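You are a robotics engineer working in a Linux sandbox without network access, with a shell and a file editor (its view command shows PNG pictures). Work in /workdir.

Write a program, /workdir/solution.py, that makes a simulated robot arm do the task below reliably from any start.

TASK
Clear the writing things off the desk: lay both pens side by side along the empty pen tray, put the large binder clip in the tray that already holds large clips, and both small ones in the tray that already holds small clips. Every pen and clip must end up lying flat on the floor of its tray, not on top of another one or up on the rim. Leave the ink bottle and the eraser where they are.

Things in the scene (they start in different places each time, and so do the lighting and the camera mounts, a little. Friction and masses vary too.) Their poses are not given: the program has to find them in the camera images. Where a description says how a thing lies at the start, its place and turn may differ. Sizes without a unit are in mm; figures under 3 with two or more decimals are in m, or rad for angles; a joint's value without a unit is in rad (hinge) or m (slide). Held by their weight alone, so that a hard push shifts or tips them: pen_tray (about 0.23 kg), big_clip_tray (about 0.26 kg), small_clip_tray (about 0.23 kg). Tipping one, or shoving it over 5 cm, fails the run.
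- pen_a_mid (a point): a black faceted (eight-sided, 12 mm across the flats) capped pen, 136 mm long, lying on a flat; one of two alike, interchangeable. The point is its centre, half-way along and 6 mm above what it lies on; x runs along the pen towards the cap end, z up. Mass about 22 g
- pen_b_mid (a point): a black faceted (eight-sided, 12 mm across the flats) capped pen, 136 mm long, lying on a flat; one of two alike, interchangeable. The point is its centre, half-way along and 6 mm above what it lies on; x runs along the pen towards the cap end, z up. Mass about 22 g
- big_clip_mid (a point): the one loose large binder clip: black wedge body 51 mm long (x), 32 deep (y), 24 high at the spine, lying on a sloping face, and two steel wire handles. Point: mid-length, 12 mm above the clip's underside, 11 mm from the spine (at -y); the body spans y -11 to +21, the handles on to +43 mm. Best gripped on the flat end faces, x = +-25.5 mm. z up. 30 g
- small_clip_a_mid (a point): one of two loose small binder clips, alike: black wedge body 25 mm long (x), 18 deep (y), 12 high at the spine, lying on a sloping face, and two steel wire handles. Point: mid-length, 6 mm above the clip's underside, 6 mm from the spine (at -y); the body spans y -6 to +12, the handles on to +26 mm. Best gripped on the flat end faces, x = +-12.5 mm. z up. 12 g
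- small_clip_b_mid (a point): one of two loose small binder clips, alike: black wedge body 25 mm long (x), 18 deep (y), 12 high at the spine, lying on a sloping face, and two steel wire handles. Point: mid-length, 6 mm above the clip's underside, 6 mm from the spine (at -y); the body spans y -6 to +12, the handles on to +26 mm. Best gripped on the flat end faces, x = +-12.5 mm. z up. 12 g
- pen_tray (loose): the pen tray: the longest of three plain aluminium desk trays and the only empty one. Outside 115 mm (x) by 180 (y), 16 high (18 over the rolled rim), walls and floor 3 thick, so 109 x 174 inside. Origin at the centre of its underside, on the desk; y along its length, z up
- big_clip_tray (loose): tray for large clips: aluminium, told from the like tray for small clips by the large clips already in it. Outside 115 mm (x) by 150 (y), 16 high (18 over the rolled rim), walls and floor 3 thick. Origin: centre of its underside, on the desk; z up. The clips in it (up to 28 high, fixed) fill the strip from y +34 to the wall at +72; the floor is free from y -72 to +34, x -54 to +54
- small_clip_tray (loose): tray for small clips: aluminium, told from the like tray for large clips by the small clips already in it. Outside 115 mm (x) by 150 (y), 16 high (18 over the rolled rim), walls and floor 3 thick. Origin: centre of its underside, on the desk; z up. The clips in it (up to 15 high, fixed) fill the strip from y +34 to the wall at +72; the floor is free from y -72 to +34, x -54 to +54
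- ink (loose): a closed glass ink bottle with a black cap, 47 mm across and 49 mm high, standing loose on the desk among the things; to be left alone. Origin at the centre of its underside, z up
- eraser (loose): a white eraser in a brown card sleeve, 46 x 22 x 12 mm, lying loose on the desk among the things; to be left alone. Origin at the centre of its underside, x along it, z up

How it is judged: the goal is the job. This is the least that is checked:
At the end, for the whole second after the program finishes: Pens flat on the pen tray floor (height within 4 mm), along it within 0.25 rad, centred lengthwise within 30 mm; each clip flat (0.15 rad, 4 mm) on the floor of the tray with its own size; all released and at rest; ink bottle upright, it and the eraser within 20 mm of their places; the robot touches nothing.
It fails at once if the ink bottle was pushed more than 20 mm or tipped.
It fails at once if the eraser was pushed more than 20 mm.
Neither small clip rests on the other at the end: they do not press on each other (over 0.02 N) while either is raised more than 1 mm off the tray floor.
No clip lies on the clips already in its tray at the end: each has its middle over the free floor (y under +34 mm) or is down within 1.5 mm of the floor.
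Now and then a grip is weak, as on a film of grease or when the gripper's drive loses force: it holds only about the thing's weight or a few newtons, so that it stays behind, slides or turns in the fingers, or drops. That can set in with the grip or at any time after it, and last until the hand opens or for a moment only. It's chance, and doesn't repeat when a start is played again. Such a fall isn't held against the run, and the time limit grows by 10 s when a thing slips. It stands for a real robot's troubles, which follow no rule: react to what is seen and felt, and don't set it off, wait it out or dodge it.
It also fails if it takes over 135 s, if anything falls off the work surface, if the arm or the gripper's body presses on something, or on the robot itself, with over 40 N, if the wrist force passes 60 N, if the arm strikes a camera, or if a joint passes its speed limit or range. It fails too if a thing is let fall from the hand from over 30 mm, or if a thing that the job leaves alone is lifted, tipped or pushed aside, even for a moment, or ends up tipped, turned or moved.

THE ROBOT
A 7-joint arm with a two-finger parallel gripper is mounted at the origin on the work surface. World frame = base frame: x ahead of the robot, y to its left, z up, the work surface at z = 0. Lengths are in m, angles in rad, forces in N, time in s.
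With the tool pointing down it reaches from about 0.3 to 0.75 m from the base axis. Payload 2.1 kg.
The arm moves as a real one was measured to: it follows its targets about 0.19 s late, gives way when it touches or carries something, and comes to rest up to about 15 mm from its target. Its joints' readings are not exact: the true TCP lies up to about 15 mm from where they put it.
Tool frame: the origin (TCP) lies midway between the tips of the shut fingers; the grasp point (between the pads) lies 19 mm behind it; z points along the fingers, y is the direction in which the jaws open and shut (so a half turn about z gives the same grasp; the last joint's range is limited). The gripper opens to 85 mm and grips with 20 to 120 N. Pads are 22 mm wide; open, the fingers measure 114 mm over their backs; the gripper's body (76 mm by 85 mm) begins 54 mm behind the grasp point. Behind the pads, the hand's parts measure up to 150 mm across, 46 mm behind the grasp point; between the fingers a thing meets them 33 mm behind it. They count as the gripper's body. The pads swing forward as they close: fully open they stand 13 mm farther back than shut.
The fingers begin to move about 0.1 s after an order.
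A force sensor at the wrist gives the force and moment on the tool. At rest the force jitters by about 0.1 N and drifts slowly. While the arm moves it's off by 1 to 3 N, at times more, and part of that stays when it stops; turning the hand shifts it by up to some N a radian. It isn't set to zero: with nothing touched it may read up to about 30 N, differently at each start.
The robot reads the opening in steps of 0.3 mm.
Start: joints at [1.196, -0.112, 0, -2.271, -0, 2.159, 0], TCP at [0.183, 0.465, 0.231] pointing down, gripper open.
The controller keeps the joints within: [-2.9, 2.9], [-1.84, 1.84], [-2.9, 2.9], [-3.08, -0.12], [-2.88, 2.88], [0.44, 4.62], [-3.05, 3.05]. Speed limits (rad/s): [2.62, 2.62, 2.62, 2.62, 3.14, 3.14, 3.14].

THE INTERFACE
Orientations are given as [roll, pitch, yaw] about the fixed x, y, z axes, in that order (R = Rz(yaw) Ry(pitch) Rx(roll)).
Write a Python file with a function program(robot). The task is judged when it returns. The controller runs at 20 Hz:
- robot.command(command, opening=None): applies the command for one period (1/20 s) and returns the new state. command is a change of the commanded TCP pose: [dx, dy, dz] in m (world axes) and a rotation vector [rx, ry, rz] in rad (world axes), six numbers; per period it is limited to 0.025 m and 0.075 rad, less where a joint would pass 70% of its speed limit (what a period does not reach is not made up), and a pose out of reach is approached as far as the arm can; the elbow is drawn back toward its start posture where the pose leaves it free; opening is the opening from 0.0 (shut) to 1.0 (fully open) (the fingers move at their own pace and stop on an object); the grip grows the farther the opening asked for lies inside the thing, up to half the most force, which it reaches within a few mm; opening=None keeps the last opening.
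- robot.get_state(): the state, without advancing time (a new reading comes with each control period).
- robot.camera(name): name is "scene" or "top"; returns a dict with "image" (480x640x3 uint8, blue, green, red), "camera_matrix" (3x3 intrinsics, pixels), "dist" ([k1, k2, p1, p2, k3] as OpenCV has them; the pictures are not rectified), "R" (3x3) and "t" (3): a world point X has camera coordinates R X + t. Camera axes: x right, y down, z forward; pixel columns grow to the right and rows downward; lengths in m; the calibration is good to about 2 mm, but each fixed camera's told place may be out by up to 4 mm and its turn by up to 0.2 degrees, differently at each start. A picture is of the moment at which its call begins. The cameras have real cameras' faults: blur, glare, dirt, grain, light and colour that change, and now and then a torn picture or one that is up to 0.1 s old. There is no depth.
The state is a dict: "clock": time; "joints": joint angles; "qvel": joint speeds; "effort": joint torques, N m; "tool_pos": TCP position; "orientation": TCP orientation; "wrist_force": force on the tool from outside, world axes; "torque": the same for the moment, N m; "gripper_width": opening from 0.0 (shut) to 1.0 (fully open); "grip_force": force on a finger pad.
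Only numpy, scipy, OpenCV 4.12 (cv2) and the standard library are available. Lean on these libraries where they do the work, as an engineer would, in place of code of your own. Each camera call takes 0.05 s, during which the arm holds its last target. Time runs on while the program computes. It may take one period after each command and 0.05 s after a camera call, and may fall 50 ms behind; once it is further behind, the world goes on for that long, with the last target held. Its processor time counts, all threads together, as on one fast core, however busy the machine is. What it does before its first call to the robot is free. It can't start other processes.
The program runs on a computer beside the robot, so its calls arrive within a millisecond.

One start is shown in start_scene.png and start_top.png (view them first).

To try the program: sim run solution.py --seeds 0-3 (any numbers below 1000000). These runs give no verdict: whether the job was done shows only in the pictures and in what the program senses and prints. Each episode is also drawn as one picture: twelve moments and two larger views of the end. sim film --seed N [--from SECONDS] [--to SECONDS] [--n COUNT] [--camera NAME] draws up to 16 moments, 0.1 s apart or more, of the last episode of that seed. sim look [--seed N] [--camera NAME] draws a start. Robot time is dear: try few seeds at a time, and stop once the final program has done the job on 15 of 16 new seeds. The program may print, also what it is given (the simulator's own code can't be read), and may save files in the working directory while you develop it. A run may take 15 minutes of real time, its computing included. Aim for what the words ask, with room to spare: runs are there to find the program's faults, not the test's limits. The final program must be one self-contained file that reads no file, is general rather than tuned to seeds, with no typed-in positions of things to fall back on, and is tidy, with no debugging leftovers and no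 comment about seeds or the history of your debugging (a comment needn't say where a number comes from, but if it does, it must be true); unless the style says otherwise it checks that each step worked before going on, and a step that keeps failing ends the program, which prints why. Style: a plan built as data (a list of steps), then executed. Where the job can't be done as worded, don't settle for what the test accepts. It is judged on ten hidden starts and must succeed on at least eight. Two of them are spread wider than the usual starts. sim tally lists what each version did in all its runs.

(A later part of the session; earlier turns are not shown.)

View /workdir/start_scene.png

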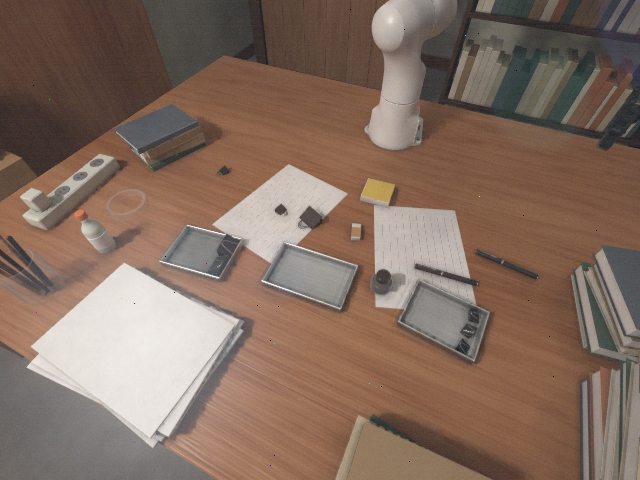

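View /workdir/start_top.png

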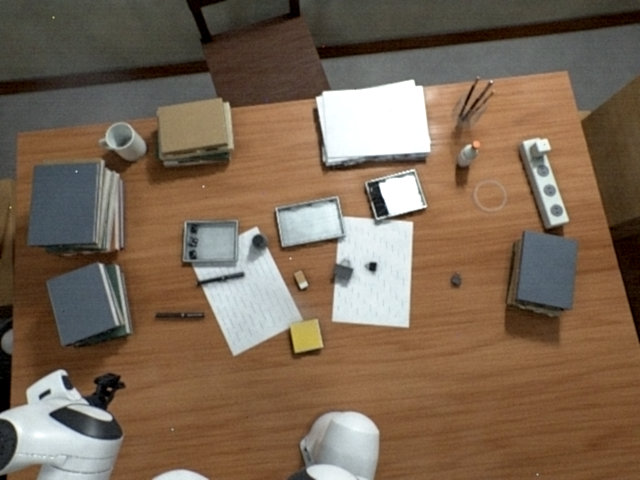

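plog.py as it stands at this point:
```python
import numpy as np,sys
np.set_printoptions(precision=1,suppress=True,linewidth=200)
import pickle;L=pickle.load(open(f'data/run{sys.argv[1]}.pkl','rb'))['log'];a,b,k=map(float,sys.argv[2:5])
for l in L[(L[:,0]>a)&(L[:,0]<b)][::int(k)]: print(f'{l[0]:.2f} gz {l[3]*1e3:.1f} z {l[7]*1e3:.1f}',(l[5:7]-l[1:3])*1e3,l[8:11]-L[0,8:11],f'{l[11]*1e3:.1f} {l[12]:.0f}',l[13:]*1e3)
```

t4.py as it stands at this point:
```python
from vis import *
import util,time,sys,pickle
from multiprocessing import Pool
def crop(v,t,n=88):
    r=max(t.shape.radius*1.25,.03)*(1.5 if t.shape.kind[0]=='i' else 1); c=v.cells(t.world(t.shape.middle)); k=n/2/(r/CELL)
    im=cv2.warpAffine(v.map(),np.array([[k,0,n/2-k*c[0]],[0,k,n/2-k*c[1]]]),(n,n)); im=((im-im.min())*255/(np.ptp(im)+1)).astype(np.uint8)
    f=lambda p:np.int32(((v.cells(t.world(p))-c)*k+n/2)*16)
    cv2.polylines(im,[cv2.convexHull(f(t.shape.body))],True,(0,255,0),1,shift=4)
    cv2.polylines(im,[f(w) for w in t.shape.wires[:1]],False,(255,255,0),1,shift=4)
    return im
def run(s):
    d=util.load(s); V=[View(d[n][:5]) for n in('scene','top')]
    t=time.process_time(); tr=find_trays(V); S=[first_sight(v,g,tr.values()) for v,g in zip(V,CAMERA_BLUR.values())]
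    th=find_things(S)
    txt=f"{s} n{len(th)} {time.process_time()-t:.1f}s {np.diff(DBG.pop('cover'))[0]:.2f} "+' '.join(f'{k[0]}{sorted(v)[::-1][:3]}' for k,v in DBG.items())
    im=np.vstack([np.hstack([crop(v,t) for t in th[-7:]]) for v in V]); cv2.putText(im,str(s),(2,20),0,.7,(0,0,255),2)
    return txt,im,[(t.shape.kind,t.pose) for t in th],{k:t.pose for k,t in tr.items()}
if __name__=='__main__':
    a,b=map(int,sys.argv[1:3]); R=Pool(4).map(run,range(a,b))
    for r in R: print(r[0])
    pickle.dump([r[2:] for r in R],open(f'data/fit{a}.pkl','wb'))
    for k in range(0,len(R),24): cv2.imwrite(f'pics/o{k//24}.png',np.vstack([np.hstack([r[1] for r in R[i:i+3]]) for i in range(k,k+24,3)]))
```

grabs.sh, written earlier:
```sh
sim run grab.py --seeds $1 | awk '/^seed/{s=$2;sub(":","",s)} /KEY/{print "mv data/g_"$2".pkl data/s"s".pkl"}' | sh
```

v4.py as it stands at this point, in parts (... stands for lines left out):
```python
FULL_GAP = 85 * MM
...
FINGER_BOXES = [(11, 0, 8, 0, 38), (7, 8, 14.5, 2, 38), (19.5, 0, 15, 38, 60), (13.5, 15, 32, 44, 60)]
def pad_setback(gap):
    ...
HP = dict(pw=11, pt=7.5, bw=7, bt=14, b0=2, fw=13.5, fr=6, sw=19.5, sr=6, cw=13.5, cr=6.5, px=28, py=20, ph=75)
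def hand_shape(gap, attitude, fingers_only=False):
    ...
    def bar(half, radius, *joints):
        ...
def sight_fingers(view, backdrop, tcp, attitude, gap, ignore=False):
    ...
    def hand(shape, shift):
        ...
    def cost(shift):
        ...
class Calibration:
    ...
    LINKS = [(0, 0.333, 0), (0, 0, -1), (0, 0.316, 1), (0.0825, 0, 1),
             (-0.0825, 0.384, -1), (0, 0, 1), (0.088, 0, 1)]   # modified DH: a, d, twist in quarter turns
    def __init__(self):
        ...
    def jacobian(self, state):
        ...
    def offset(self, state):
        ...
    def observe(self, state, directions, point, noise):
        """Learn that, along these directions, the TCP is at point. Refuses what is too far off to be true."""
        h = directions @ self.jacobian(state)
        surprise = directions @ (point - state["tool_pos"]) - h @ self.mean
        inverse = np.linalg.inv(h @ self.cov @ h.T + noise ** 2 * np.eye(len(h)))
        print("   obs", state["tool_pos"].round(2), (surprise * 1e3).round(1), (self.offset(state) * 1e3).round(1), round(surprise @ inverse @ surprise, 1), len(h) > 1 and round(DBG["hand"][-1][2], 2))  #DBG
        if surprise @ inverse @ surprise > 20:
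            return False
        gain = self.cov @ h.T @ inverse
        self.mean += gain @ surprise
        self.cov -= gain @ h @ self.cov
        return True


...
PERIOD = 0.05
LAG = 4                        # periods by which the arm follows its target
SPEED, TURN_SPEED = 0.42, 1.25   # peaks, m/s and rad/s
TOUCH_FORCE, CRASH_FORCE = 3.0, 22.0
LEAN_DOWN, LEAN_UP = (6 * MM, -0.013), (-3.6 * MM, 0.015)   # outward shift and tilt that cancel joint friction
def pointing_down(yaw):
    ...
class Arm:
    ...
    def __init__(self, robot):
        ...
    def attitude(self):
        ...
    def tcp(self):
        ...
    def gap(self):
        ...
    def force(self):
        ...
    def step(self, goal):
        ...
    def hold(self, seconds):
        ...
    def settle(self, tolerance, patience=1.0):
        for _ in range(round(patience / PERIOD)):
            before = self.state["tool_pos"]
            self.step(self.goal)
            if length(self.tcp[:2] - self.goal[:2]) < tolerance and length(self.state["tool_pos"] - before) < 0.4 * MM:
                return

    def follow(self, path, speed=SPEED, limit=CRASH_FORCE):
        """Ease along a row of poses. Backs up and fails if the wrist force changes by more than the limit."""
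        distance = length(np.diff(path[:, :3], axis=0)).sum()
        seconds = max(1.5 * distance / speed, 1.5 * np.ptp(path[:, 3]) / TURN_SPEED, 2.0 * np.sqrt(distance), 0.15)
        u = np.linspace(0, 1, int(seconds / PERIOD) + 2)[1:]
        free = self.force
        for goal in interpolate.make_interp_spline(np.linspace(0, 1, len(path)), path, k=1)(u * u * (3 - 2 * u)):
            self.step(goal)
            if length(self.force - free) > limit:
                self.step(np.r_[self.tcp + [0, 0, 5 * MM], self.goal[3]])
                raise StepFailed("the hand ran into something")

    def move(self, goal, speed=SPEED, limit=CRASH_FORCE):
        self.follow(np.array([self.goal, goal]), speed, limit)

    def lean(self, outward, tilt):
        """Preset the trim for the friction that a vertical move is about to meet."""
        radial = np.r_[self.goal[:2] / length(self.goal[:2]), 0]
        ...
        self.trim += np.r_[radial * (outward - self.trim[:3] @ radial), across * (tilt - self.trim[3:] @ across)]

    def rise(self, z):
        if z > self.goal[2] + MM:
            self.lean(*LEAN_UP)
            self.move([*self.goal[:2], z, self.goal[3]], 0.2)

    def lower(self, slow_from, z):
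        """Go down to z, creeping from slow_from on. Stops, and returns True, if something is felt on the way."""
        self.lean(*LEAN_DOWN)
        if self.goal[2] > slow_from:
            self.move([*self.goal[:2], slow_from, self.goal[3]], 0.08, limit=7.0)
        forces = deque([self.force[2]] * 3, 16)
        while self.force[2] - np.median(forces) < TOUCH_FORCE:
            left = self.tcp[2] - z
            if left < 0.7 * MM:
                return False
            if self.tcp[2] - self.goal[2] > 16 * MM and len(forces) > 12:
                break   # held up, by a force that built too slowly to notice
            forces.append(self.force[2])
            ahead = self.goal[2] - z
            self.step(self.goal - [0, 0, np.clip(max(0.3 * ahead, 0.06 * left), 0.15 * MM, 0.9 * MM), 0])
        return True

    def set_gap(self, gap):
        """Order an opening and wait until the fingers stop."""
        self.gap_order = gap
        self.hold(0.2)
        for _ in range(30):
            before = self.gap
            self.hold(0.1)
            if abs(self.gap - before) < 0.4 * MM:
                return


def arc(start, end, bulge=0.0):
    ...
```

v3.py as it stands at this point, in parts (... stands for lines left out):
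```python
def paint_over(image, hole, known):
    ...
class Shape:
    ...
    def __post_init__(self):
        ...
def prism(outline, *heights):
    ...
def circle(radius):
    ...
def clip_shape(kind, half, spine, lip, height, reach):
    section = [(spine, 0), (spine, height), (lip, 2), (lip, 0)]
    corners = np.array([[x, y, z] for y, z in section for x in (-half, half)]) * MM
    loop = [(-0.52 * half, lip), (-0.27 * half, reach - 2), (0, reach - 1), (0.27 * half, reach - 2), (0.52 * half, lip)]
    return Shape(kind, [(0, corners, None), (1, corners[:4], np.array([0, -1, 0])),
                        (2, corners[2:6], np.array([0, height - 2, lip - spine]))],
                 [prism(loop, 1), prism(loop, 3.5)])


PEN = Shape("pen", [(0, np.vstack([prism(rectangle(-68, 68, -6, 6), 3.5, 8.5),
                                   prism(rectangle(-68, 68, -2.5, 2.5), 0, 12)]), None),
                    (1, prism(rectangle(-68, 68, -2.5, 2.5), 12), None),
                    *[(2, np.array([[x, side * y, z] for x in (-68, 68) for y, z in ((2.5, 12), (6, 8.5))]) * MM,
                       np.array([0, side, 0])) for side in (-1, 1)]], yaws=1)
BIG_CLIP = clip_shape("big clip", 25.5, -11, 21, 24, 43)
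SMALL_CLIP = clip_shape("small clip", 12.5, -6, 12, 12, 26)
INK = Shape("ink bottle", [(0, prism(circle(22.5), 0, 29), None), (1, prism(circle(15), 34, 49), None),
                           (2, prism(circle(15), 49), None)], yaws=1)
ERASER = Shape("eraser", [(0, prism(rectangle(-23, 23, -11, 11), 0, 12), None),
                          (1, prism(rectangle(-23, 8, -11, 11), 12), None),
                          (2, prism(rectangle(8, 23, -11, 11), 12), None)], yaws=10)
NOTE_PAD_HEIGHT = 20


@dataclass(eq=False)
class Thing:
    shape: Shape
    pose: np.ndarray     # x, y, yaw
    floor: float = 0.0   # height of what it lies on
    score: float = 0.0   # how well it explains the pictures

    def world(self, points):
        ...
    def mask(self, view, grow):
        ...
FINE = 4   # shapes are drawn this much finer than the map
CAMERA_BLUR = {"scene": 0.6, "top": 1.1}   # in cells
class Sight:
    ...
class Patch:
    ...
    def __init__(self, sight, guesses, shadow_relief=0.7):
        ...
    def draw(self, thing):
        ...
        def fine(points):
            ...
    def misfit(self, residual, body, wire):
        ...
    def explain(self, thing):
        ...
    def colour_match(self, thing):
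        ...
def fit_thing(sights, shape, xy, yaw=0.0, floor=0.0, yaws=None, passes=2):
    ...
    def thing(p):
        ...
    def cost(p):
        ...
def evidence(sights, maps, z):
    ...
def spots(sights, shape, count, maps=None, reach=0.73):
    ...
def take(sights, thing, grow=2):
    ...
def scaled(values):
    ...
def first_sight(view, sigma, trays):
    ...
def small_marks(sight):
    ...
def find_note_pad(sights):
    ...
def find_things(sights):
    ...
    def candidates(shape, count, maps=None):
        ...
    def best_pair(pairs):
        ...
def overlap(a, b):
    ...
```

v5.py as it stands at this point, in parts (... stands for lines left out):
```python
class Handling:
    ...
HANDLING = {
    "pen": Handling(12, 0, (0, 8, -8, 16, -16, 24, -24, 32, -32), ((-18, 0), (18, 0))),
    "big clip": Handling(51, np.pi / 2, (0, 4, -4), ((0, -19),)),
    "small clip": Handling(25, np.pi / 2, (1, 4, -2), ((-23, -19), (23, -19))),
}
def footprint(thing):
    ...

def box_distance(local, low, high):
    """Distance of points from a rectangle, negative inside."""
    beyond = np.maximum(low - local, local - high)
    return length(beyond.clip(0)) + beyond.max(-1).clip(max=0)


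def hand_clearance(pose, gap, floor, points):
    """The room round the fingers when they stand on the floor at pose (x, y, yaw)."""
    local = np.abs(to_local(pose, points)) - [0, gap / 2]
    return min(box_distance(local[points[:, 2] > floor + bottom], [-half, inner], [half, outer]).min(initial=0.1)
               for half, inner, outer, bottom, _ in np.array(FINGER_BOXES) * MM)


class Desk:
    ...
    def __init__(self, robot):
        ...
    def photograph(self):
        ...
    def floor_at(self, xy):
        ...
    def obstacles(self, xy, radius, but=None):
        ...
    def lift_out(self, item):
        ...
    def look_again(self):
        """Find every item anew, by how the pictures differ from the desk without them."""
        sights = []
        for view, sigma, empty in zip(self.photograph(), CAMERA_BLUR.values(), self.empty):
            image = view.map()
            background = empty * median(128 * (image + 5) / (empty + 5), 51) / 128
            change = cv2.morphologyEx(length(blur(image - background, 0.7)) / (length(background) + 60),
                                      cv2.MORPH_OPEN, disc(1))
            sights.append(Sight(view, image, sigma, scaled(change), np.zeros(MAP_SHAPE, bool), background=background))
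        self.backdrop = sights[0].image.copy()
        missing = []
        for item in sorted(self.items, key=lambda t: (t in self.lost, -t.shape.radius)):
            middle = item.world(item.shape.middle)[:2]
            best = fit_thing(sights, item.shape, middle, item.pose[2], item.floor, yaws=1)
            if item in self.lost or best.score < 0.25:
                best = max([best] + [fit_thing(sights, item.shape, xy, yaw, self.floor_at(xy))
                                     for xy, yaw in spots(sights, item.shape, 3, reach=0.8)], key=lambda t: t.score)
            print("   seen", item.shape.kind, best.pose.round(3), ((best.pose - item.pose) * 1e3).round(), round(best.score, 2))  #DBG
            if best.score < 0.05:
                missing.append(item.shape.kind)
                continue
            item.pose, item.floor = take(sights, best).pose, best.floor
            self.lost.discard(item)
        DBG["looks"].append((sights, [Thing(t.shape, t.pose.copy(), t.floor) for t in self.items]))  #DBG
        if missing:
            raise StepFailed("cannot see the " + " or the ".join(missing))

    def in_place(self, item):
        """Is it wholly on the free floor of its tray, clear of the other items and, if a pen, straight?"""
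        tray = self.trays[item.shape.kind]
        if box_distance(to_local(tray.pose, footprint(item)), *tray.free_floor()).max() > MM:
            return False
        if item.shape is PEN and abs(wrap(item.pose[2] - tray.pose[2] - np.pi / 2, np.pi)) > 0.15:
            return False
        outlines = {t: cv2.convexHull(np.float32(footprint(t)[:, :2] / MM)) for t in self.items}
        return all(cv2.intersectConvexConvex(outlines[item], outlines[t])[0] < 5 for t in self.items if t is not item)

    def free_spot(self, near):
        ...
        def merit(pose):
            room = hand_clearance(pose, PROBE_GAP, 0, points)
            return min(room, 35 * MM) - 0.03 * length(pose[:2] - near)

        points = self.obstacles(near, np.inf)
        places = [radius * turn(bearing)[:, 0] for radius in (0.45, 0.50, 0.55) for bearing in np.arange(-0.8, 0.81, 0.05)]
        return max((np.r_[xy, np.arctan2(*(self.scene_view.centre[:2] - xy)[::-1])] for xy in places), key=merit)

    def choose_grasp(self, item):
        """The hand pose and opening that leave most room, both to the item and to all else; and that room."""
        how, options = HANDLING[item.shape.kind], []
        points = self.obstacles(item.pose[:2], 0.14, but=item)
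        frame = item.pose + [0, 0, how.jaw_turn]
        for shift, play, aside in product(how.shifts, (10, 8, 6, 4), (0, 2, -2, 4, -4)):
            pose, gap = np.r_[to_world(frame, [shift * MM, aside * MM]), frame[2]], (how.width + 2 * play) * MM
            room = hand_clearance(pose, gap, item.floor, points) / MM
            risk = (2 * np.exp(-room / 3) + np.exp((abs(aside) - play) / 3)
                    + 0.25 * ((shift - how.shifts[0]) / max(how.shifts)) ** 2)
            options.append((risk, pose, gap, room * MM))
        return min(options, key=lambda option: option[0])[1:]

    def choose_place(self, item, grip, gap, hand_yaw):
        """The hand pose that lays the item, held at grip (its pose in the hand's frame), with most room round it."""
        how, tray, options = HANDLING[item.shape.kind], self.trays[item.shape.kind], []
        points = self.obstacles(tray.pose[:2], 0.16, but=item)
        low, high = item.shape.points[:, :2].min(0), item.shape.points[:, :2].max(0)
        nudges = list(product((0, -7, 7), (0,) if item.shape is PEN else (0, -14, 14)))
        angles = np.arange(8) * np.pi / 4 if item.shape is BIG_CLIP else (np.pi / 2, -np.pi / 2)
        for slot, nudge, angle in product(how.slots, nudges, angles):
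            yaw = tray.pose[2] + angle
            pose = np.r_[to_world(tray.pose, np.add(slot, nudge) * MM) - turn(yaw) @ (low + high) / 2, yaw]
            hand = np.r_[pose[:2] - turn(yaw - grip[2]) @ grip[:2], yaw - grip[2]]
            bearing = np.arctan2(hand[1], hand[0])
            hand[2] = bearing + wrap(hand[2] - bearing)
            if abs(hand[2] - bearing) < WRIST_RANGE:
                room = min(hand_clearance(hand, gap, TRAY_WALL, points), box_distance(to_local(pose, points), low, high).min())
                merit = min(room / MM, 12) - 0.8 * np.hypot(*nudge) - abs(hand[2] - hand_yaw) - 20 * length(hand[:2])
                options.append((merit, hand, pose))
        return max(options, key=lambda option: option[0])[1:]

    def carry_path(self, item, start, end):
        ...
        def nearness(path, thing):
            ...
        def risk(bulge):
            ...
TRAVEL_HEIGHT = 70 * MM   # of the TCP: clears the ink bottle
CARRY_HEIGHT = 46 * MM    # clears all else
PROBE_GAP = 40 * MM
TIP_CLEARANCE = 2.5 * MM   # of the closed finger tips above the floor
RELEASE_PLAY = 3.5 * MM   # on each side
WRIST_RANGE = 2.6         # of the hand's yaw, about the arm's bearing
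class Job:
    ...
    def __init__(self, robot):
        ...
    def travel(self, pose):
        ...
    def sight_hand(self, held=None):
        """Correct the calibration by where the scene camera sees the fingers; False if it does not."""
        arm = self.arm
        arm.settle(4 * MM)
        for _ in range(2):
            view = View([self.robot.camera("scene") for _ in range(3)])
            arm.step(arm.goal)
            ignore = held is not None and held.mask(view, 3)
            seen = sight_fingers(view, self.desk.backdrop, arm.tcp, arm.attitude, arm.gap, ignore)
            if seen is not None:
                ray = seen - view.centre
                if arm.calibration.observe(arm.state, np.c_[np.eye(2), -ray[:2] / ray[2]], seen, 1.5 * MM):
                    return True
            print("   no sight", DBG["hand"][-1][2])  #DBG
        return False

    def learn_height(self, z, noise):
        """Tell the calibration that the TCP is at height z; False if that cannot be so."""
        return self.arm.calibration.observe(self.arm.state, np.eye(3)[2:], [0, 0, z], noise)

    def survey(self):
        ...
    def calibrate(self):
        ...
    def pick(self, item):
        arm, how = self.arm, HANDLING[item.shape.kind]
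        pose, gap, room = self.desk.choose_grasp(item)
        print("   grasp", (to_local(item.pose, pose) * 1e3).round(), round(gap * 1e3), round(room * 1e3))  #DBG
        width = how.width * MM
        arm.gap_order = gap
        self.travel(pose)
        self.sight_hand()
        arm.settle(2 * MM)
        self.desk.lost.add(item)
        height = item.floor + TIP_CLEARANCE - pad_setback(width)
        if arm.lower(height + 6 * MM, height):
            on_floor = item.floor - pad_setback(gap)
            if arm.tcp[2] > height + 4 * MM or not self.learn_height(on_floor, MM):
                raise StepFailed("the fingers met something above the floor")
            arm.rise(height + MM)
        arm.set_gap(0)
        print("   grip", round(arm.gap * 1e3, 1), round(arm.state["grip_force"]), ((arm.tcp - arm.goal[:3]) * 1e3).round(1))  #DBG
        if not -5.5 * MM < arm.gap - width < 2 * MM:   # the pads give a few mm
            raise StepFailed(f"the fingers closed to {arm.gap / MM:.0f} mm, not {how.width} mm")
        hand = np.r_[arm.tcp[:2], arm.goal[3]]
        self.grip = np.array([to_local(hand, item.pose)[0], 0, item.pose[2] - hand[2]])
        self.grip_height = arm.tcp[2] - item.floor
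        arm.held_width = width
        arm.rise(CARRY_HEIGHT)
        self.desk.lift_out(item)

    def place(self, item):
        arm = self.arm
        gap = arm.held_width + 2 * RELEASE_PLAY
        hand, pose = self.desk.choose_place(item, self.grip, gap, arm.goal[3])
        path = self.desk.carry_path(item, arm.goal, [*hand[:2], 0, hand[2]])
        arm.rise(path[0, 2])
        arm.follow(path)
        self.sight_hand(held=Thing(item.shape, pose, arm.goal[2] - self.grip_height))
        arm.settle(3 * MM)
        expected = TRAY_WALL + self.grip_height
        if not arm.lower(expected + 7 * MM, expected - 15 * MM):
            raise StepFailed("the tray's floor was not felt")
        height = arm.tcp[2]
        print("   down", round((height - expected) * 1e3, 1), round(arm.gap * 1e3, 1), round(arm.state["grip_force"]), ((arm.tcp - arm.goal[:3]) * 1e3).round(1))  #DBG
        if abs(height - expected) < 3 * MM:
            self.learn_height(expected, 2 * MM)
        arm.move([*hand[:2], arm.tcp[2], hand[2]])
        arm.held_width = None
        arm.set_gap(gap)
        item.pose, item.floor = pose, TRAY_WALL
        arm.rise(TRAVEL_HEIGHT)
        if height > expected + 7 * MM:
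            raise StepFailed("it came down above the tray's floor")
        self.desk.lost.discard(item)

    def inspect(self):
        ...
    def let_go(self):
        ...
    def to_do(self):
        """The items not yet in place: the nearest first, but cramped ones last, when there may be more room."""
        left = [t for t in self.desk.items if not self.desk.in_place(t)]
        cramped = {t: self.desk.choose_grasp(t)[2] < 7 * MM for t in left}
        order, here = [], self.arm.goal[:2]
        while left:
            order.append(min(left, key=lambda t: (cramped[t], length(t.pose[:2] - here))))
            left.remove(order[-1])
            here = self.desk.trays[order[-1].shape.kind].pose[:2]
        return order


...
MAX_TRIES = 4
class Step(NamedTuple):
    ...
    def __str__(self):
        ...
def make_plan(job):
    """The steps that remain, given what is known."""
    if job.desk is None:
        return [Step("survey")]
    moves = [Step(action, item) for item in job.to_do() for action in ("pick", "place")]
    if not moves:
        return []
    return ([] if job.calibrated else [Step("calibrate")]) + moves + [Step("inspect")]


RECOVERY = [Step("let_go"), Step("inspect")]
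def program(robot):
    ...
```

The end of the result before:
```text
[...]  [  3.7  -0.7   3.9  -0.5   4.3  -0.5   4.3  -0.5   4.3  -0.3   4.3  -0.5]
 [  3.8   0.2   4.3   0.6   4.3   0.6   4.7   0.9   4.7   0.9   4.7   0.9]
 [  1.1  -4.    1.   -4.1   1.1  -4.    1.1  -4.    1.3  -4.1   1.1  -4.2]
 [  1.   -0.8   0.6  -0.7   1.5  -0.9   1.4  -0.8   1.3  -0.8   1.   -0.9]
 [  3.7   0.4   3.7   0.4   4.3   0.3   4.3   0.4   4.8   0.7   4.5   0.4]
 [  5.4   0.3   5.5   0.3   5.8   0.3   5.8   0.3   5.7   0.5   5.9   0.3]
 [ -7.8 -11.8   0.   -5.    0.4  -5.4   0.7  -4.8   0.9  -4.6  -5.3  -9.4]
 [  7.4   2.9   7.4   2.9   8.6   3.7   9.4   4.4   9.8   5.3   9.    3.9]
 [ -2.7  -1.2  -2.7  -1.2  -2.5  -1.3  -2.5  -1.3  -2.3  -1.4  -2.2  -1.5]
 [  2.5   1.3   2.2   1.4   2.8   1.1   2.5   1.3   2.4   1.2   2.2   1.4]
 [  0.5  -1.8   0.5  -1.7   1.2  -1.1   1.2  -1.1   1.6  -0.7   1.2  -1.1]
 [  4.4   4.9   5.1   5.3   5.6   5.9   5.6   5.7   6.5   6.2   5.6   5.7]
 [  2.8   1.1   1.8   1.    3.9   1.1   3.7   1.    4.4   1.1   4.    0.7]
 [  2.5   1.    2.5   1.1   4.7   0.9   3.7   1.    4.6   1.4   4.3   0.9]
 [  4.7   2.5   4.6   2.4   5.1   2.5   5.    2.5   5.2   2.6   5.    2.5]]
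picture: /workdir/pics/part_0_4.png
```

```bash
cd /workdir; python3 plog.py 4 16 19.6 2 | cut -c1-90; echo;  python3 plog.py 4 43.6 50.2 3| cut -c1-90;  sim film --seed 4 --from 17 --to 21.5 --n 6 --camera scene
```

```text
16.02 gz 1.2 z 4.0 [0.9 0.7] [-0.2  0.2  0. ] 32.1 0 [ 1.7  1.6 -0.1]
16.12 gz 0.9 z 3.7 [1.  0.6] [-0.   0.4 -0. ] 32.1 0 [1.7 1.4 0.4]
16.23 gz 0.6 z 3.4 [1.  0.5] [-0.2  0.5  0.1] 32.1 0 [1.6 1.2 0.7]
16.32 gz 0.4 z 3.1 [1.  0.4] [-0.2  0.3 -0. ] 32.1 0 [1.5 1.1 0.9]
16.43 gz 0.4 z 2.8 [0.9 0.4] [-0.2  0.3  0. ] 26.1 0 [1.4 0.9 0.9]
16.52 gz 0.4 z 2.6 [0.8 0.4] [-1.  -0.5  5.9] 11.3 11 [1.3 0.8 0.8]
16.62 gz 0.4 z 2.8 [1.  0.8] [0.4 0.1 0.3] 9.5 60 [0.2 1.8 0.7]
16.73 gz 2.0 z 2.8 [1.  0.8] [-0.3  0.2  1.7] 9.5 60 [0.1 1.7 0.8]
16.82 gz 12.2 z 2.8 [1.  0.8] [-0.1  0.4  2. ] 9.5 60 [0.  1.6 0.8]
16.93 gz 27.0 z 3.0 [0.5 0.4] [ 0.1  0.6 -0.6] 9.5 60 [ 1.7 -0.3  0.9]
17.02 gz 40.2 z 6.2 [-0.7 -0.7] [ 1.1  0.4 -1. ] 9.5 60 [ 6.6 -6.1  0.9]
17.12 gz 46.0 z 15.5 [-0.8 -0.7] [-1.  -0.1 -0.9] 9.5 60 [ 8.9 -9.2  1. ]
17.23 gz 46.0 z 28.3 [-2.3  0.1] [ 0.2 -0.1  0.6] 9.5 60 [ 6.2 -6.6 16.6]
17.32 gz 46.0 z 38.5 [-8.6  0.5] [0.4 1.5 1.5] 9.5 60 [ 0.3 -0.5 58.4]
17.43 gz 46.0 z 43.2 [-19.2  -1.1] [-0.5  0.2  0.1] 9.5 60 [ -4.5   4.2 104.6]
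17.52 gz 46.0 z 44.6 [-31.7  -4.5] [-1.6  1.2 -0.4] 9.5 60 [ -6.1   5.7 146.5]
17.62 gz 46.0 z 46.7 [-42.1  -7.1] [-1.2 -1.  -0.2] 9.5 60 [ -7.6   7.1 182.2]
17.73 gz 46.0 z 49.1 [-49.1  -7.8] [1.  1.2 0.1] 9.5 60 [ -9.4   8.7 210.6]
17.82 gz 46.0 z 50.9 [-53.4  -6.8] [-1.2 -1.7  0.8] 9.5 60 [-11.    9.5 231.2]
17.93 gz 46.0 z 51.8 [-55.8  -4.8] [-0.8  2.1 -0.3] 9.5 60 [-12.4   9.  243.7]
18.02 gz 46.0 z 51.8 [-56.7  -2.4] [-0.3  0.7  1.6] 9.5 60 [-13.9   7.2 248.3]
18.12 gz 46.0 z 51.3 [-55.8  -0.1] [0.6 0.4 0.7] 9.5 60 [-15.4   4.7 244. ]
18.23 gz 46.0 z 50.6 [-52.8   1.3] [ 1.1 -0.1 -1.4] 9.5 60 [-15.3   3.4 230.3]
18.32 gz 46.0 z 49.8 [-47.8   1.9] [-0.2 -0.5 -1.6] 9.5 60 [-14.6   2.4 207.8]
18.43 gz 46.0 z 49.0 [-40.7   1.4] [-0.3 -0.4  0.7] 9.5 60 [-14.    1.5 177. ]
18.52 gz 46.0 z 48.1 [-31.6   0. ] [ 0.7 -0.3 -0.1] 9.5 60 [-13.8   0.7 137.8]
18.62 gz 46.0 z 47.1 [-20.5  -2.3] [0.5 0.5 0. ] 9.5 60 [-14.1   0.1  90.2]
18.73 gz 46.0 z 45.9 [-10.8  -4.1] [ 1.3 -0.8 -0.2] 9.5 60 [-14.7  -0.5  50.8]
18.82 gz 46.0 z 45.0 [-5.8 -4.1] [ 0.3 -0.8 -1.5] 9.5 60 [-13.2  -1.5  25.6]
18.93 gz 46.0 z 44.7 [-3.  -2.1] [ 0.2  0.2 -0.2] 9.5 60 [-11.1  -2.8   6.7]
19.02 gz 46.0 z 44.9 [-0.9 -0.1] [0.2 0.3 0.1] 11.8 6 [-9.4 -3.6 -5.6]
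19.12 gz 46.0 z 45.1 [0.7 1.3] [ 0.  -0.1 -0.5] 9.3 37 [ -8.   -3.5 -12. ]
19.23 gz 46.0 z 45.1 [1.5 2.5] [-0.1 -0.  -0.2] 7.8 59 [ -7.3  -3.7 -14.2]
19.32 gz 46.0 z 44.9 [1.4 3.5] [ 0.3 -0.4  0. ] 7.8 59 [ -7.2  -3.8 -15.5]

43.64 gz 1.4 z 3.6 [ 0.4 -0.4] [ 0.5  0.6 -0.1] 32.1 0 [-1.1  0.5 -8.6]
43.79 gz 1.1 z 3.3 [ 0.4 -0.4] [ 0.8  0.7 -0.3] 32.1 0 [-0.8  0.3 -6.3]
43.94 gz 1.1 z 2.9 [ 0.3 -0.2] [ 0.7  0.6 -0.2] 18.8 0 [-0.3 -0.  -3.2]
44.09 gz 1.1 z 3.3 [ 1.1 -0.3] [ 0.6  1.  -0.6] 9.5 60 [ 0.7  1.3 -0.7]
44.24 gz 6.8 z 3.0 [ 1.  -0.2] [0.4 0.8 1.4] 9.5 61 [0.7 0.8 0.4]
44.39 gz 27.3 z 3.2 [ 0.6 -0.1] [ 0.1  0.9 -0.9] 9.5 60 [ 0.9 -1.   0.5]
44.54 gz 44.5 z 10.5 [-0.6  0.2] [ 0.1  0.2 -1.3] 9.5 60 [-1.1 -7.7  0.5]
44.69 gz 50.8 z 28.7 [ 1.  -0.1] [ 1.   0.5 -0.4] 9.5 60 [-2.1 -5.4  0.4]
44.84 gz 65.2 z 43.8 [ 2.7 -0.6] [ 0.4  1.1 -0.2] 9.5 60 [-2.3 -0.6  0.3]
44.99 gz 70.0 z 55.0 [ 1.8 -1.4] [ 0.2  0.5 -0.3] 9.5 60 [-2.5 -0.3 -0.5]
45.14 gz 70.0 z 63.4 [-10.   -8.3] [0.1 0.4 0. ] 9.5 60 [-1.8  1.5 -8. ]
45.29 gz 70.0 z 65.6 [-30.6 -18.6] [ 0.7  0.1 -0.2] 9.5 60 [ -2.9   3.  -17.5]
45.44 gz 70.0 z 69.3 [-50.  -29.9] [-1.2 -0.4 -0.7] 9.5 60 [ -5.6   4.2 -26.6]
45.59 gz 70.0 z 73.5 [-58.1 -41.9] [ 0.3 -0.2 -0.5] 9.5 60 [ -7.3   6.1 -35.4]
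45.74 gz 70.0 z 74.9 [-55.9 -53.3] [ 0.7 -0.1 -1.2] 9.5 60 [ -9.3   6.3 -43.1]
45.89 gz 70.0 z 73.8 [-45.3 -63.1] [0.3 0.3 0.3] 9.5 60 [-11.7   4.3 -48.5]
46.04 gz 70.0 z 71.6 [-28.1 -68.5] [ 0.4 -0.9  0.5] 9.5 60 [-13.8   1.6 -51.5]
46.19 gz 70.0 z 69.3 [ -8.1 -67.3] [-0.  -1.  -0.1] 9.5 60 [-15.1  -0.6 -52.5]
46.34 gz 70.0 z 67.3 [  9.6 -59.5] [-0.7  0.5 -0.5] 9.5 60 [-15.8  -2.2 -51.3]
46.49 gz 70.0 z 66.2 [ 22.9 -47.1] [1.  2.3 0.8] 9.5 60 [-15.5  -5.5 -47.7]
46.64 gz 70.0 z 62.9 [ 28.2 -33.2] [ 1.   2.3 -1.6] 11.8 1 [-12.3 -18.3 -41.5]
46.79 gz 70.0 z 61.1 [ 23.6 -20.8] [ 0.8  1.8 -1.2] 8.0 59 [ -6.8 -31.  -32.9]
46.94 gz 70.0 z 61.9 [13.3 -9. ] [ 1.1  1.3 -0.5] 8.0 59 [ -3.7 -34.2 -22.2]
47.09 gz 70.0 z 63.4 [-0.6  1.6] [-0.2  2.4 -0.4] 8.0 59 [ -1.3 -35.2 -10.1]
47.24 gz 70.0 z 64.4 [-6.6  4.4] [-0.   0.6  0.1] 8.0 59 [ -1.4 -31.   -2.6]
47.39 gz 70.0 z 64.3 [-5.6  2.5] [ 0.5  0.7 -0.1] 8.0 59 [ -2.4 -18.3   1.7]
47.54 gz 70.0 z 63.8 [-3.2 -0. ] [ 0.   0.3 -0.5] 8.0 59 [-2.2 -7.   3.5]
47.69 gz 70.0 z 63.6 [-1.2 -1.7] [ 1.   0.2 -0.4] 8.0 59 [-1.5 -0.3  4. ]
47.99 gz 70.0 z 63.8 [-0.2 -2.2] [ 0.8  0.5 -0.3] 8.0 59 [-1.1  2.6  3.5]
48.20 gz 68.7 z 63.9 [-0.7 -2. ] [ 0.7  0.5 -0.4] 8.0 59 [-1.1  2.6  3.5]
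48.35 gz 62.5 z 65.4 [ 0.9 -1.1] [ 0.9  0.5 -0.4] 8.0 59 [-2.7  6.   3.4]
48.50 gz 52.9 z 64.3 [ 0.9 -0.5] [1.5 0.1 0.1] 8.0 59 [-2.4  5.1  2.6]
48.65 gz 41.5 z 56.8 [-1.6 -0.7] [ 0.1  1.1 -0.3] 8.0 59 [ 1.9 -4.6  1.4]
48.80 gz 30.2 z 45.7 [-3.6 -1.1] [ 1.1  0.9 -0. ] 8.0 59 [  5.7 -13.1   0.7]
48.95 gz 20.6 z 33.6 [-2.9 -0.8] [ 1.8  0.5 -0.3] 8.0 59 [  5.2 -11.8   0.8]
49.10 gz 14.4 z 22.6 [-1.5 -0.6] [ 1.4  1.1 -1.2] 8.0 59 [ 3.5 -7.4  1.3]
49.25 gz 12.2 z 14.8 [-0.2 -0.2] [ 0.4  0.4 -0.5] 8.0 59 [ 1.8 -3.2  1.5]
49.40 gz 9.5 z 11.9 [0.8 0.1] [0.8 0.5 0.8] 8.0 59 [ 1.1 -0.5  1.5]
49.55 gz 6.8 z 11.9 [1.6 0.5] [1.2 0.3 0.6] 8.0 59 [0.3 2.2 1.3]
49.70 gz 4.1 z 11.8 [1.8 0.5] [0.3 0.  3.1] 8.0 59 [0.3 3.2 1.2]
49.85 gz 7.5 z 11.7 [1.8 0.5] [-0.1  0.   4.3] 8.0 60 [0.5 3.3 1. ]
50.00 gz 11.7 z 11.8 [1.9 0.6] [0.5 0.2 2.1] 8.0 59 [0.4 3.5 1. ]
50.15 gz 11.7 z 11.8 [1.9 0.6] [ 0.9  0.4 -0.1] 18.8 0 [0.4 3.5 1. ]
picture: /workdir/pics/part_1_4.png
```

```bash
cd /workdir; python3 - <<'E'
s=open('v4.py').read()
s=s.replace(", SR)",", shadow_relief=0.3)").replace("(SB, bar","(2, bar")
a=s.index("    def lower("); b=s.index("    def set_gap")
s=s[:a]+'''    def lower(self, slow_from, z):
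        """Go down to z, creeping from slow_from on and whenever the hand strays off its line.

        Stops, and returns True, if something is felt on the way.
        """
        self.lean(*LEAN_DOWN)
        forces, stride = deque([self.force[2]] * 3, 16), 0.0
        while self.force[2] - np.median(forces) < (TOUCH_FORCE if stride < 1.5 * MM else 2 * TOUCH_FORCE):
            tcp = self.tcp
            if tcp[2] - z < 0.8 * MM:
                return False
            if self.goal[2] < min(tcp[2] - 18 * MM, slow_from - 8 * MM):
                break   # held up, by a force that built too slowly to notice
            creep = np.clip(max(0.3 * (self.goal[2] - z), 0.1 * (tcp[2] - z)), 0.25 * MM, 0.9 * MM)
            fast = np.interp(length(tcp[:2] - self.goal[:2]), [2.5 * MM, 5 * MM], [3.5 * MM, 0.3 * MM])
            stride = min(stride + 0.7 * MM, fast, max(creep, 0.3 * (self.goal[2] - slow_from)))
            forces.append(self.force[2])
            self.step(self.goal - [0, 0, stride, 0])
        return True

'''+s[b:]
s=s.replace("def follow(self, path, speed=SPEED, limit=CRASH_FORCE)","def follow(self, path, speed=SPEED)").replace("changes by more than the limit","jumps").replace("free) > limit","free) > CRASH_FORCE").replace("goal, speed=SPEED, limit=CRASH_FORCE","goal, speed=SPEED").replace("speed, limit)","speed)")
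s=s.replace("noise ** 2 * np.eye(len(h))","np.diag(np.square(noise))")
s=s.replace('''        self.cov -= gain @ h @ self.cov
''','''        self.cov -= gain @ h @ self.cov
        self.cov[7:9, 7:9] += np.eye(2) * (0.7 * MM) ** 2   # the model is not exact, so new sightings count for more
''')
open('v4.py','w').write(s)

s=open('v3.py').read()
s=s.replace('''

def prism''','''
    def rolled(self, rotation):
        """The shape turned over, resting on the floor."""
        lift = [0, 0, -rotation.apply(self.body)[:, 2].min()]
        parts = [(shade, rotation.apply(corners) + lift, None if normal is None else rotation.apply(normal))
                 for shade, corners, normal in self.parts]
        return Shape(self.kind, parts, [rotation.apply(wire) + lift for wire in self.wires])


def prism''',1)
s=s.replace('''INK = Shape''','''# How a clip may come to rest after a fall, other than flat.
ON_SPINE = {clip: clip.rolled(Rotation.from_euler("x", np.pi / 2)) for clip in (BIG_CLIP, SMALL_CLIP)}
ON_END = {clip: clip.rolled(Rotation.from_euler("yz", [np.pi / 2, -np.pi / 2])) for clip in (BIG_CLIP, SMALL_CLIP)}
INK = Shape''')
s=s.replace('''ON_SPINE = {clip: clip.rolled(Rotation.from_euler("x", np.pi / 2)) for clip in (BIG_CLIP, SMALL_CLIP)}
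ON_END = {clip: clip.rolled(Rotation.from_euler("yz", [np.pi / 2, -np.pi / 2])) for clip in (BIG_CLIP, SMALL_CLIP)}
''','''STANDING = {clip: [clip.rolled(Rotation.from_euler("zx", [quarter * np.pi / 2, np.pi / 2])) for quarter in (0, 1, -1)]
            for clip in (BIG_CLIP, SMALL_CLIP)}
''').replace("# How a clip may come to rest after a fall, other than flat.","# After a fall a clip may stand on its spine or on either end. In each of these its underside faces +y.")
s=s.replace('''    score: float = 0.0   # how well it explains the pictures
''','''    score: float = 0.0   # how well it explains the pictures
    standing: "Thing" = None   # how it stands, if it is a clip that is not lying flat
''')
open('v3.py','w').write(s)

s=open('v5.py').read()
s=s.replace("[0, 0, z], noise)","[0, 0, z], [noise])")
s=s.replace('''                if arm.calibration.observe(arm.state, np.c_[np.eye(2), -ray[:2] / ray[2]], seen, 1.5 * MM):
''','''                bearing = np.arctan2(ray[1], ray[0])
                directions = turn(-bearing) @ np.c_[np.eye(2), -ray[:2] / ray[2]]
                edge_on = np.sin(arm.goal[3] - bearing) ** 6   # with one finger behind the other, depth is less sure
                if arm.calibration.observe(arm.state, directions, seen, [(2 + 3 * edge_on) * MM, 1.3 * MM]):
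''')
a=s.index("        missing = []"); b=s.index("    def in_place")
s=s[:a]+'''        unsure, missing = [], []
        for item in sorted(self.items, key=lambda t: -t.shape.radius):
            there = fit_thing(sights, item.shape, item.world(item.shape.middle)[:2], item.pose[2], item.floor, yaws=1)
            if item in self.lost or item.standing or there.score < 0.3:
                unsure.append((item, there))
            else:
                self.update(sights, item, there)
        for item, there in unsure:
            best = self.search(sights, item.shape, there)
            if item not in self.lost and not item.standing and there.score > 0.5 * best.score:
                best = there
            if best.score < 0.05:
                missing.append(item.shape.kind)
            else:
                self.update(sights, item, best)
        DBG["looks"].append((sights, [t.standing or Thing(t.shape, t.pose.copy(), t.floor) for t in self.items]))  #DBG
        if missing:
            raise StepFailed("cannot see the " + " or the ".join(missing))

    def search(self, sights, shape, guess):
        """The best fit anywhere for a thing that may have fallen: flat, perched on something, or standing."""
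        def best_of(things):
            return max(things, key=lambda t: t.score)

        flat = best_of([guess] + [fit_thing(sights, shape, xy, yaw, self.floor_at(xy))
                                  for xy, yaw in spots(sights, shape, 3, reach=0.8)])
        xy = flat.world(shape.middle)[:2]
        floor = self.floor_at(xy)
        fixed = [tray.obstacle_points() for tray in self.trays.values()] + [footprint(t) for t in self.others]
        near = distance_to(flat, np.vstack(fixed)) < 12 * MM
        raised = [fit_thing(sights, shape, xy, flat.pose[2], z * MM) for z in (9, 16, 23)] if near else []
        standing = [fit_thing(sights, other, xy, 0, floor) for other in STANDING.get(shape, [])]
        print("   search", round(flat.score, 2), np.round([t.score for t in raised], 2), np.round([t.score for t in standing], 2))  #DBG
        return best_of([flat] + [t for t in raised + standing if t.score > 1.15 * flat.score])

    def update(self, sights, item, seen):
        print("   seen", item.shape.kind, seen.pose.round(3), ((seen.pose - item.pose) * 1e3).round(), round(seen.score, 2), seen.floor, seen.shape is item.shape, (to_local(self.trays[item.shape.kind].pose, seen.pose) * 1e3).round())  #DBG
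        take(sights, seen)
        item.pose, item.floor = seen.pose, seen.floor
        item.standing = None if seen.shape is item.shape else seen
        self.lost.discard(item)

'''+s[b:]
s=s.replace('''def hand_clearance''','''def distance_to(thing, points):
    """From the thing's bounding rectangle to the nearest of the points."""
    flat = thing.shape.points[:, :2]
    return box_distance(to_local(thing.pose, points), flat.min(0), flat.max(0)).min(initial=0.1)


def hand_clearance''')
s=s.replace("box_distance(to_local(pose, points), low, high).min())","distance_to(Thing(item.shape, pose), points))")
s=s.replace('''        """Is it wholly on the free floor of its tray, clear of the other items and, if a pen, straight?"""
        tray = self.trays[item.shape.kind]
''','''        """Does it lie well, and leave room for its twin if that is still to come?"""
        waiting = any(t.shape is item.shape and t is not item and not self.lies_well(t) for t in self.items)
        middle = to_local(self.trays[item.shape.kind].pose, footprint(item).mean(0))
        return self.lies_well(item) and not (waiting and abs(middle[0]) < 7 * MM)

    def lies_well(self, item):
        """Is it flat on the free floor of its tray, clear of the other items and, if a pen, straight?"""
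        tray = self.trays[item.shape.kind]
        if item.standing or item.floor > TRAY_WALL:
            return False
''')
s=s.replace('''            on_floor = item.floor - pad_setback(gap)
            if arm.tcp[2] > height + 4 * MM or not self.learn_height(on_floor, MM):
                raise StepFailed("the fingers met something above the floor")
            arm.rise(height + MM)
''','''            if perched or room < 2 * MM:   # a fallen thing may be out of reach unless a finger stops on the rim
                height = arm.tcp[2]
            elif arm.tcp[2] > height + 4 * MM or not self.learn_height(item.floor - pad_setback(gap), MM):
                raise StepFailed("the fingers met something above the floor")
            arm.rise(height + MM)
''').replace('''        height = item.floor + TIP_CLEARANCE - pad_setback(width)
''','''        perched = item.floor > TRAY_WALL
        height = item.floor + (-TIP_CLEARANCE if perched else TIP_CLEARANCE) - pad_setback(width)
''')
s=s.replace('''    def place(self, item):''','''    def topple(self, item):
        """Push a standing clip over onto its underside, with the edge of the shut fingers."""
        arm, clip = self.arm, item.standing
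        back, x = clip.shape.body[:, 1].min(), clip.shape.middle[0]
        start, end = to_world(clip.pose, [[x, back - 16 * MM], [x, -2 * MM]])
        height = clip.floor + 0.8 * clip.shape.body[:, 2].max()
        self.desk.keep_clear(np.linspace([*start, clip.pose[2] + np.pi / 2], [*end, clip.pose[2] + np.pi / 2], 5), 0)
        arm.gap_order = 0
        self.travel(np.r_[start, clip.pose[2] + np.pi / 2])
        self.sight_hand()
        self.desk.lost.add(item)
        if arm.lower(height + 6 * MM, height):
            arm.rise(arm.tcp[2] + 3 * MM)
        arm.move([*end, *arm.goal[2:]], 0.04)
        arm.hold(0.3)

    def place(self, item):''')
s=s.replace('''        width = how.width * MM
''','''        self.desk.keep_clear([pose], gap)
        width = how.width * MM
''')
s=s.replace('''    def choose_grasp''','''    def keep_clear(self, poses, gap):
        """Refuse hand poses that would plainly hit the ink bottle or the eraser."""
        for thing in self.others:
            if thing.shape in (INK, ERASER) and min(hand_clearance(p, gap, 0, footprint(thing)) for p in poses) < -3 * MM:
                raise StepFailed(f"the {thing.shape.kind} is in the way")

    def choose_grasp''')
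s=s.replace('''    moves = [Step(action, item) for item in job.to_do() for action in ("pick", "place")]''','''    moves = [Step(action, item) for item in job.to_do()
             for action in (["topple"] if item.standing else ["pick", "place"])]''')
s=s.replace('''        """The items not yet in place: the nearest first, but cramped ones last, when there may be more room."""''','''        """The items not yet in place, nearest first; but before all, any astray in a tray, and cramped ones last."""''')
s=s.replace("key=lambda t: (cramped[t],","key=lambda t: (t.floor == 0, cramped[t],")
open('v5.py','w').write(s)
E
sh grabs.sh 48-95; cat v1.py v2.py v3.py > vis.py; OMP_NUM_THREADS=1 python3 t4.py 48 96 2>&1 | tail -50
```

```text
48 n8 4.2s 0.19 p[0.82, 0.67, -0.01] b[1.4, 0.61, 0.01] i[0.67, 0.14, 0.02] s[2.5, 2.12, 0.01] e[1.6, 0.44, 0.16]
49 n8 4.3s 1.11 p[1.57, 1.01, 0.35] b[2.0, 1.14, 0.0] i[1.43, 0.59, -0.13] s[1.68, 0.77, 0.55] e[0.35, 0.22, 0.04]
50 n8 4.1s 0.92 p[0.62, 0.53, 0.3] b[1.49, 1.04, -0.01] i[1.44, 0.48, -0.0] s[1.38, 1.2, 0.82] e[1.96, 0.28, 0.14]
51 n8 4.5s 0.06 p[0.54, 0.23, 0.14] b[0.46, 0.13, 0.01] i[0.28, 0.22, 0.03] s[1.52, 1.24, 0.13] e[2.47, 0.34, 0.05]
52 n8 4.3s 0.70 p[0.96, 0.44, 0.08] b[1.4, 0.7, 0.07] i[1.17, 0.45, 0.12] s[1.31, 1.24, 0.24] e[1.04, 0.11, 0.04]
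53 n8 3.6s 1.13 p[0.46, 0.4, -0.01] b[1.05, 0.61, -0.24] i[0.83, 0.46, 0.11] s[2.12, 2.06, 0.08] e[1.33, 0.4, 0.13]
54 n8 3.8s 1.47 p[1.03, 0.64, -0.01] b[2.19, 0.42, 0.0] i[0.86, 0.27, -0.0] s[1.33, 1.17, 0.21] e[2.74, 0.45, 0.17]
55 n8 4.6s 1.26 p[1.5, 0.34, 0.13] b[1.25, 0.18, 0.01] i[0.5, 0.48, -0.03] s[1.57, 0.59, 0.14] e[2.81, 0.04, 0.03]
56 n8 4.1s 0.99 p[0.57, 0.55, 0.41] b[1.34, 0.22, 0.0] i[0.81, 0.54, 0.03] s[1.7, 1.37, 0.45] e[1.59, 0.18, 0.11]
57 n8 4.3s 0.66 p[0.95, 0.47, 0.3] b[2.49, 0.25, 0.0] i[0.56, 0.24, 0.08] s[1.04, 0.94, 0.04] e[0.49, 0.12, 0.1]
58 n8 3.8s 1.20 p[0.62, 0.21, -0.02] b[1.64, 0.73, 0.0] i[1.53, 0.68, 0.09] s[2.02, 0.78, 0.22] e[2.59, 0.25, 0.12]
59 n8 4.1s 1.09 p[1.07, 0.45, 0.21] b[2.49, 1.27, 0.01] i[1.71, 0.42, 0.14] s[1.59, 1.11, 0.18] e[2.11, 0.04, 0.03]
60 n8 3.9s 1.53 p[1.06, 0.42, 0.01] b[1.26, 1.03, 0.01] i[1.68, 0.34, 0.09] s[2.54, 1.31, 0.82] e[2.17, 0.07, 0.06]
61 n8 3.9s 1.75 p[0.82, 0.26, 0.0] b[1.69, 1.08, -0.03] i[1.26, 0.58, 0.07] s[2.04, 1.33, 0.2] e[1.29, 0.05, 0.04]
62 n8 4.6s 1.39 p[1.08, 0.34, 0.32] b[1.93, 1.04, 0.0] i[1.3, 0.5, -0.01] s[1.06, 0.42, 0.33] e[0.31, 0.03, 0.02]
63 n8 4.1s 1.43 p[1.48, 0.29, 0.06] b[0.79, 0.45, 0.01] i[0.45, 0.42, 0.02] s[1.56, 1.07, 0.11] e[2.4, 0.83, 0.04]
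64 n8 3.9s 1.23 p[1.3, 0.75, 0.09] b[2.02, 0.19, 0.01] i[0.62, 0.42, 0.03] s[1.38, 0.53, 0.01] e[1.88, 0.2, 0.15]
65 n8 4.1s 0.82 p[1.24, 0.65, 0.03] b[1.8, 0.56, -0.19] i[1.38, 0.81, 0.04] s[2.18, 1.4, 0.11] e[1.86, 1.13, 0.12]
66 n8 3.7s 1.49 p[0.99, 0.69, -0.03] b[1.13, 0.59, -0.06] i[1.29, 0.38, 0.11] s[2.0, 1.08, 0.18] e[2.7, 0.04, 0.04]
67 n8 4.3s 1.05 p[0.41, 0.28, -0.03] b[0.82, 0.53, 0.01] i[0.71, 0.29, 0.02] s[1.8, 1.2, 0.3] e[0.9, 0.04, 0.03]
68 n8 3.9s 1.43 p[1.29, 0.22, 0.05] b[2.48, 0.21, 0.01] i[0.46, 0.4, 0.04] s[2.19, 1.0, 0.3] e[2.6, 0.4, 0.04]
69 n8 4.0s 0.85 p[0.61, 0.5, -0.01] b[1.24, 0.51, 0.01] i[0.73, 0.52, -0.02] s[1.55, 0.97, 0.44] e[0.35, 0.09, 0.04]
70 n8 4.1s 1.53 p[1.34, 0.93, -0.0] b[1.63, 0.35, -0.21] i[0.45, 0.34, -0.03] s[2.3, 1.83, 0.03] e[0.42, 0.12, 0.04]
71 n8 4.5s 0.57 p[1.42, 0.16, 0.06] b[2.26, 0.3, 0.0] i[0.61, 0.37, 0.02] s[1.83, 0.83, 0.11] e[2.03, 0.81, 0.4]
72 n8 4.2s 0.97 p[1.1, 0.76, 0.13] b[1.72, 0.79, 0.13] i[1.07, 0.67, 0.08] s[2.37, 1.09, 0.42] e[1.02, 0.04, 0.03]
73 n8 4.1s 0.69 p[1.0, 0.69, -0.01] b[0.74, 0.72, -0.19] i[1.08, 0.32, 0.03] s[1.31, 0.27, 0.27] e[1.38, 0.38, 0.18]
74 n8 3.6s 0.67 p[0.36, 0.36, 0.0] b[1.51, 0.94, -0.02] i[1.12, 0.76, -0.02] s[1.66, 1.28, 0.0] e[2.57, 0.91, 0.1]
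75 n8 3.9s 0.54 p[0.54, 0.52, -0.0] b[1.66, 0.48, -0.03] i[0.81, 0.66, 0.13] s[1.81, 1.57, 0.17] e[1.36, 0.04, 0.04]
76 n8 4.2s 1.25 p[1.3, 0.57, 0.24] b[1.41, 1.23, -0.07] i[1.34, 0.52, 0.07] s[1.92, 1.5, 0.17] e[1.37, 0.05, 0.04]
77 n8 4.0s 1.16 p[1.36, 0.83, 0.05] b[2.35, 0.53, -0.01] i[0.7, 0.49, -0.0] s[1.98, 0.9, 0.16] e[1.42, 0.26, 0.13]
78 n8 3.9s 0.95 p[0.94, 0.41, -0.0] b[1.85, 0.92, -0.08] i[1.55, 0.22, 0.08] s[1.39, 0.82, 0.3] e[1.51, 0.07, 0.04]
79 n8 3.7s 1.41 p[0.68, 0.21, -0.01] b[2.39, 0.7, -0.14] i[1.42, 0.37, -0.02] s[2.02, 1.69, 0.32] e[2.58, 0.19, 0.04]
80 n8 4.0s 0.83 p[0.83, 0.34, -0.01] b[1.77, 0.53, 0.0] i[0.59, 0.33, -0.04] s[0.81, 0.58, 0.4] e[0.36, 0.15, 0.04]
81 n8 4.0s 0.73 p[1.76, 0.45, 0.37] b[1.55, 0.66, -0.2] i[0.49, 0.34, -0.01] s[2.21, 1.37, 0.06] e[0.03, 0.03, 0.02]
82 n8 4.2s 1.26 p[0.93, 0.6, -0.01] b[1.32, 0.39, -0.07] i[0.58, 0.15, 0.1] s[2.48, 1.12, 0.33] e[2.09, 0.35, 0.04]
83 n8 4.3s 0.73 p[0.95, 0.23, 0.22] b[0.61, 0.37, -0.0] i[1.14, 0.24, 0.03] s[1.92, 1.19, 0.31] e[1.66, 1.38, 0.36]
84 n8 4.2s 0.97 p[0.71, 0.43, -0.0] b[1.59, 0.5, 0.01] i[0.75, 0.55, 0.06] s[1.81, 1.61, 0.13] e[2.29, 0.41, 0.31]
85 n8 4.2s 1.82 p[0.4, 0.33, -0.0] b[1.52, 0.44, 0.02] i[0.76, 0.32, 0.09] s[1.4, 0.49, 0.41] e[1.69, 0.04, 0.04]
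86 n8 4.2s 1.16 p[1.09, 0.36, -0.02] b[2.09, 0.5, 0.09] i[0.6, 0.28, 0.02] s[0.92, 0.8, 0.35] e[0.65, 0.18, 0.04]
87 n8 3.9s 0.93 p[0.42, 0.29, -0.01] b[1.9, 0.65, -0.22] i[0.81, 0.29, 0.05] s[2.34, 1.19, 0.0] e[0.18, 0.04, 0.03]
88 n8 3.6s 1.06 p[1.7, 0.7, 0.1] b[2.07, 0.66, -0.16] i[0.96, 0.62, -0.0] s[2.08, 1.62, 0.29] e[0.4, 0.06, 0.05]
89 n8 3.9s 0.99 p[1.37, 1.07, -0.0] b[0.89, 0.55, -0.07] i[0.75, 0.29, -0.11] s[1.81, 1.53, 0.29] e[0.36, 0.27, 0.04]
90 n8 3.8s 1.28 p[0.77, 0.65, 0.38] b[0.71, 0.51, -0.21] i[1.53, 0.19, 0.11] s[2.43, 1.12, 0.34] e[0.24, 0.09, 0.03]
91 n8 4.3s 0.86 p[0.54, 0.41, 0.0] b[0.98, 0.65, -0.13] i[1.02, 0.34, 0.06] s[1.68, 0.99, 0.34] e[1.45, 0.37, 0.22]
92 n8 3.8s 0.77 p[1.1, 1.0, 0.2] b[1.43, 0.53, 0.0] i[0.76, 0.44, -0.13] s[1.11, 1.04, 0.15] e[1.53, 0.36, 0.04]
93 n8 4.2s 0.72 p[1.33, 0.46, -0.01] b[0.95, 0.68, 0.01] i[0.99, 0.39, 0.04] s[1.41, 1.4, 0.15] e[0.12, 0.1, 0.04]
94 n8 4.5s 0.50 p[0.86, 0.35, 0.28] b[1.35, 0.37, -0.17] i[0.64, 0.46, 0.09] s[1.7, 0.98, 0.31] e[2.92, 0.15, 0.05]
95 n8 4.5s 1.25 p[0.85, 0.52, 0.26] b[1.76, 0.54, 0.01] i[0.79, 0.36, -0.05] s[2.01, 1.2, 0.44] e[1.87, 0.1, 0.06]
```

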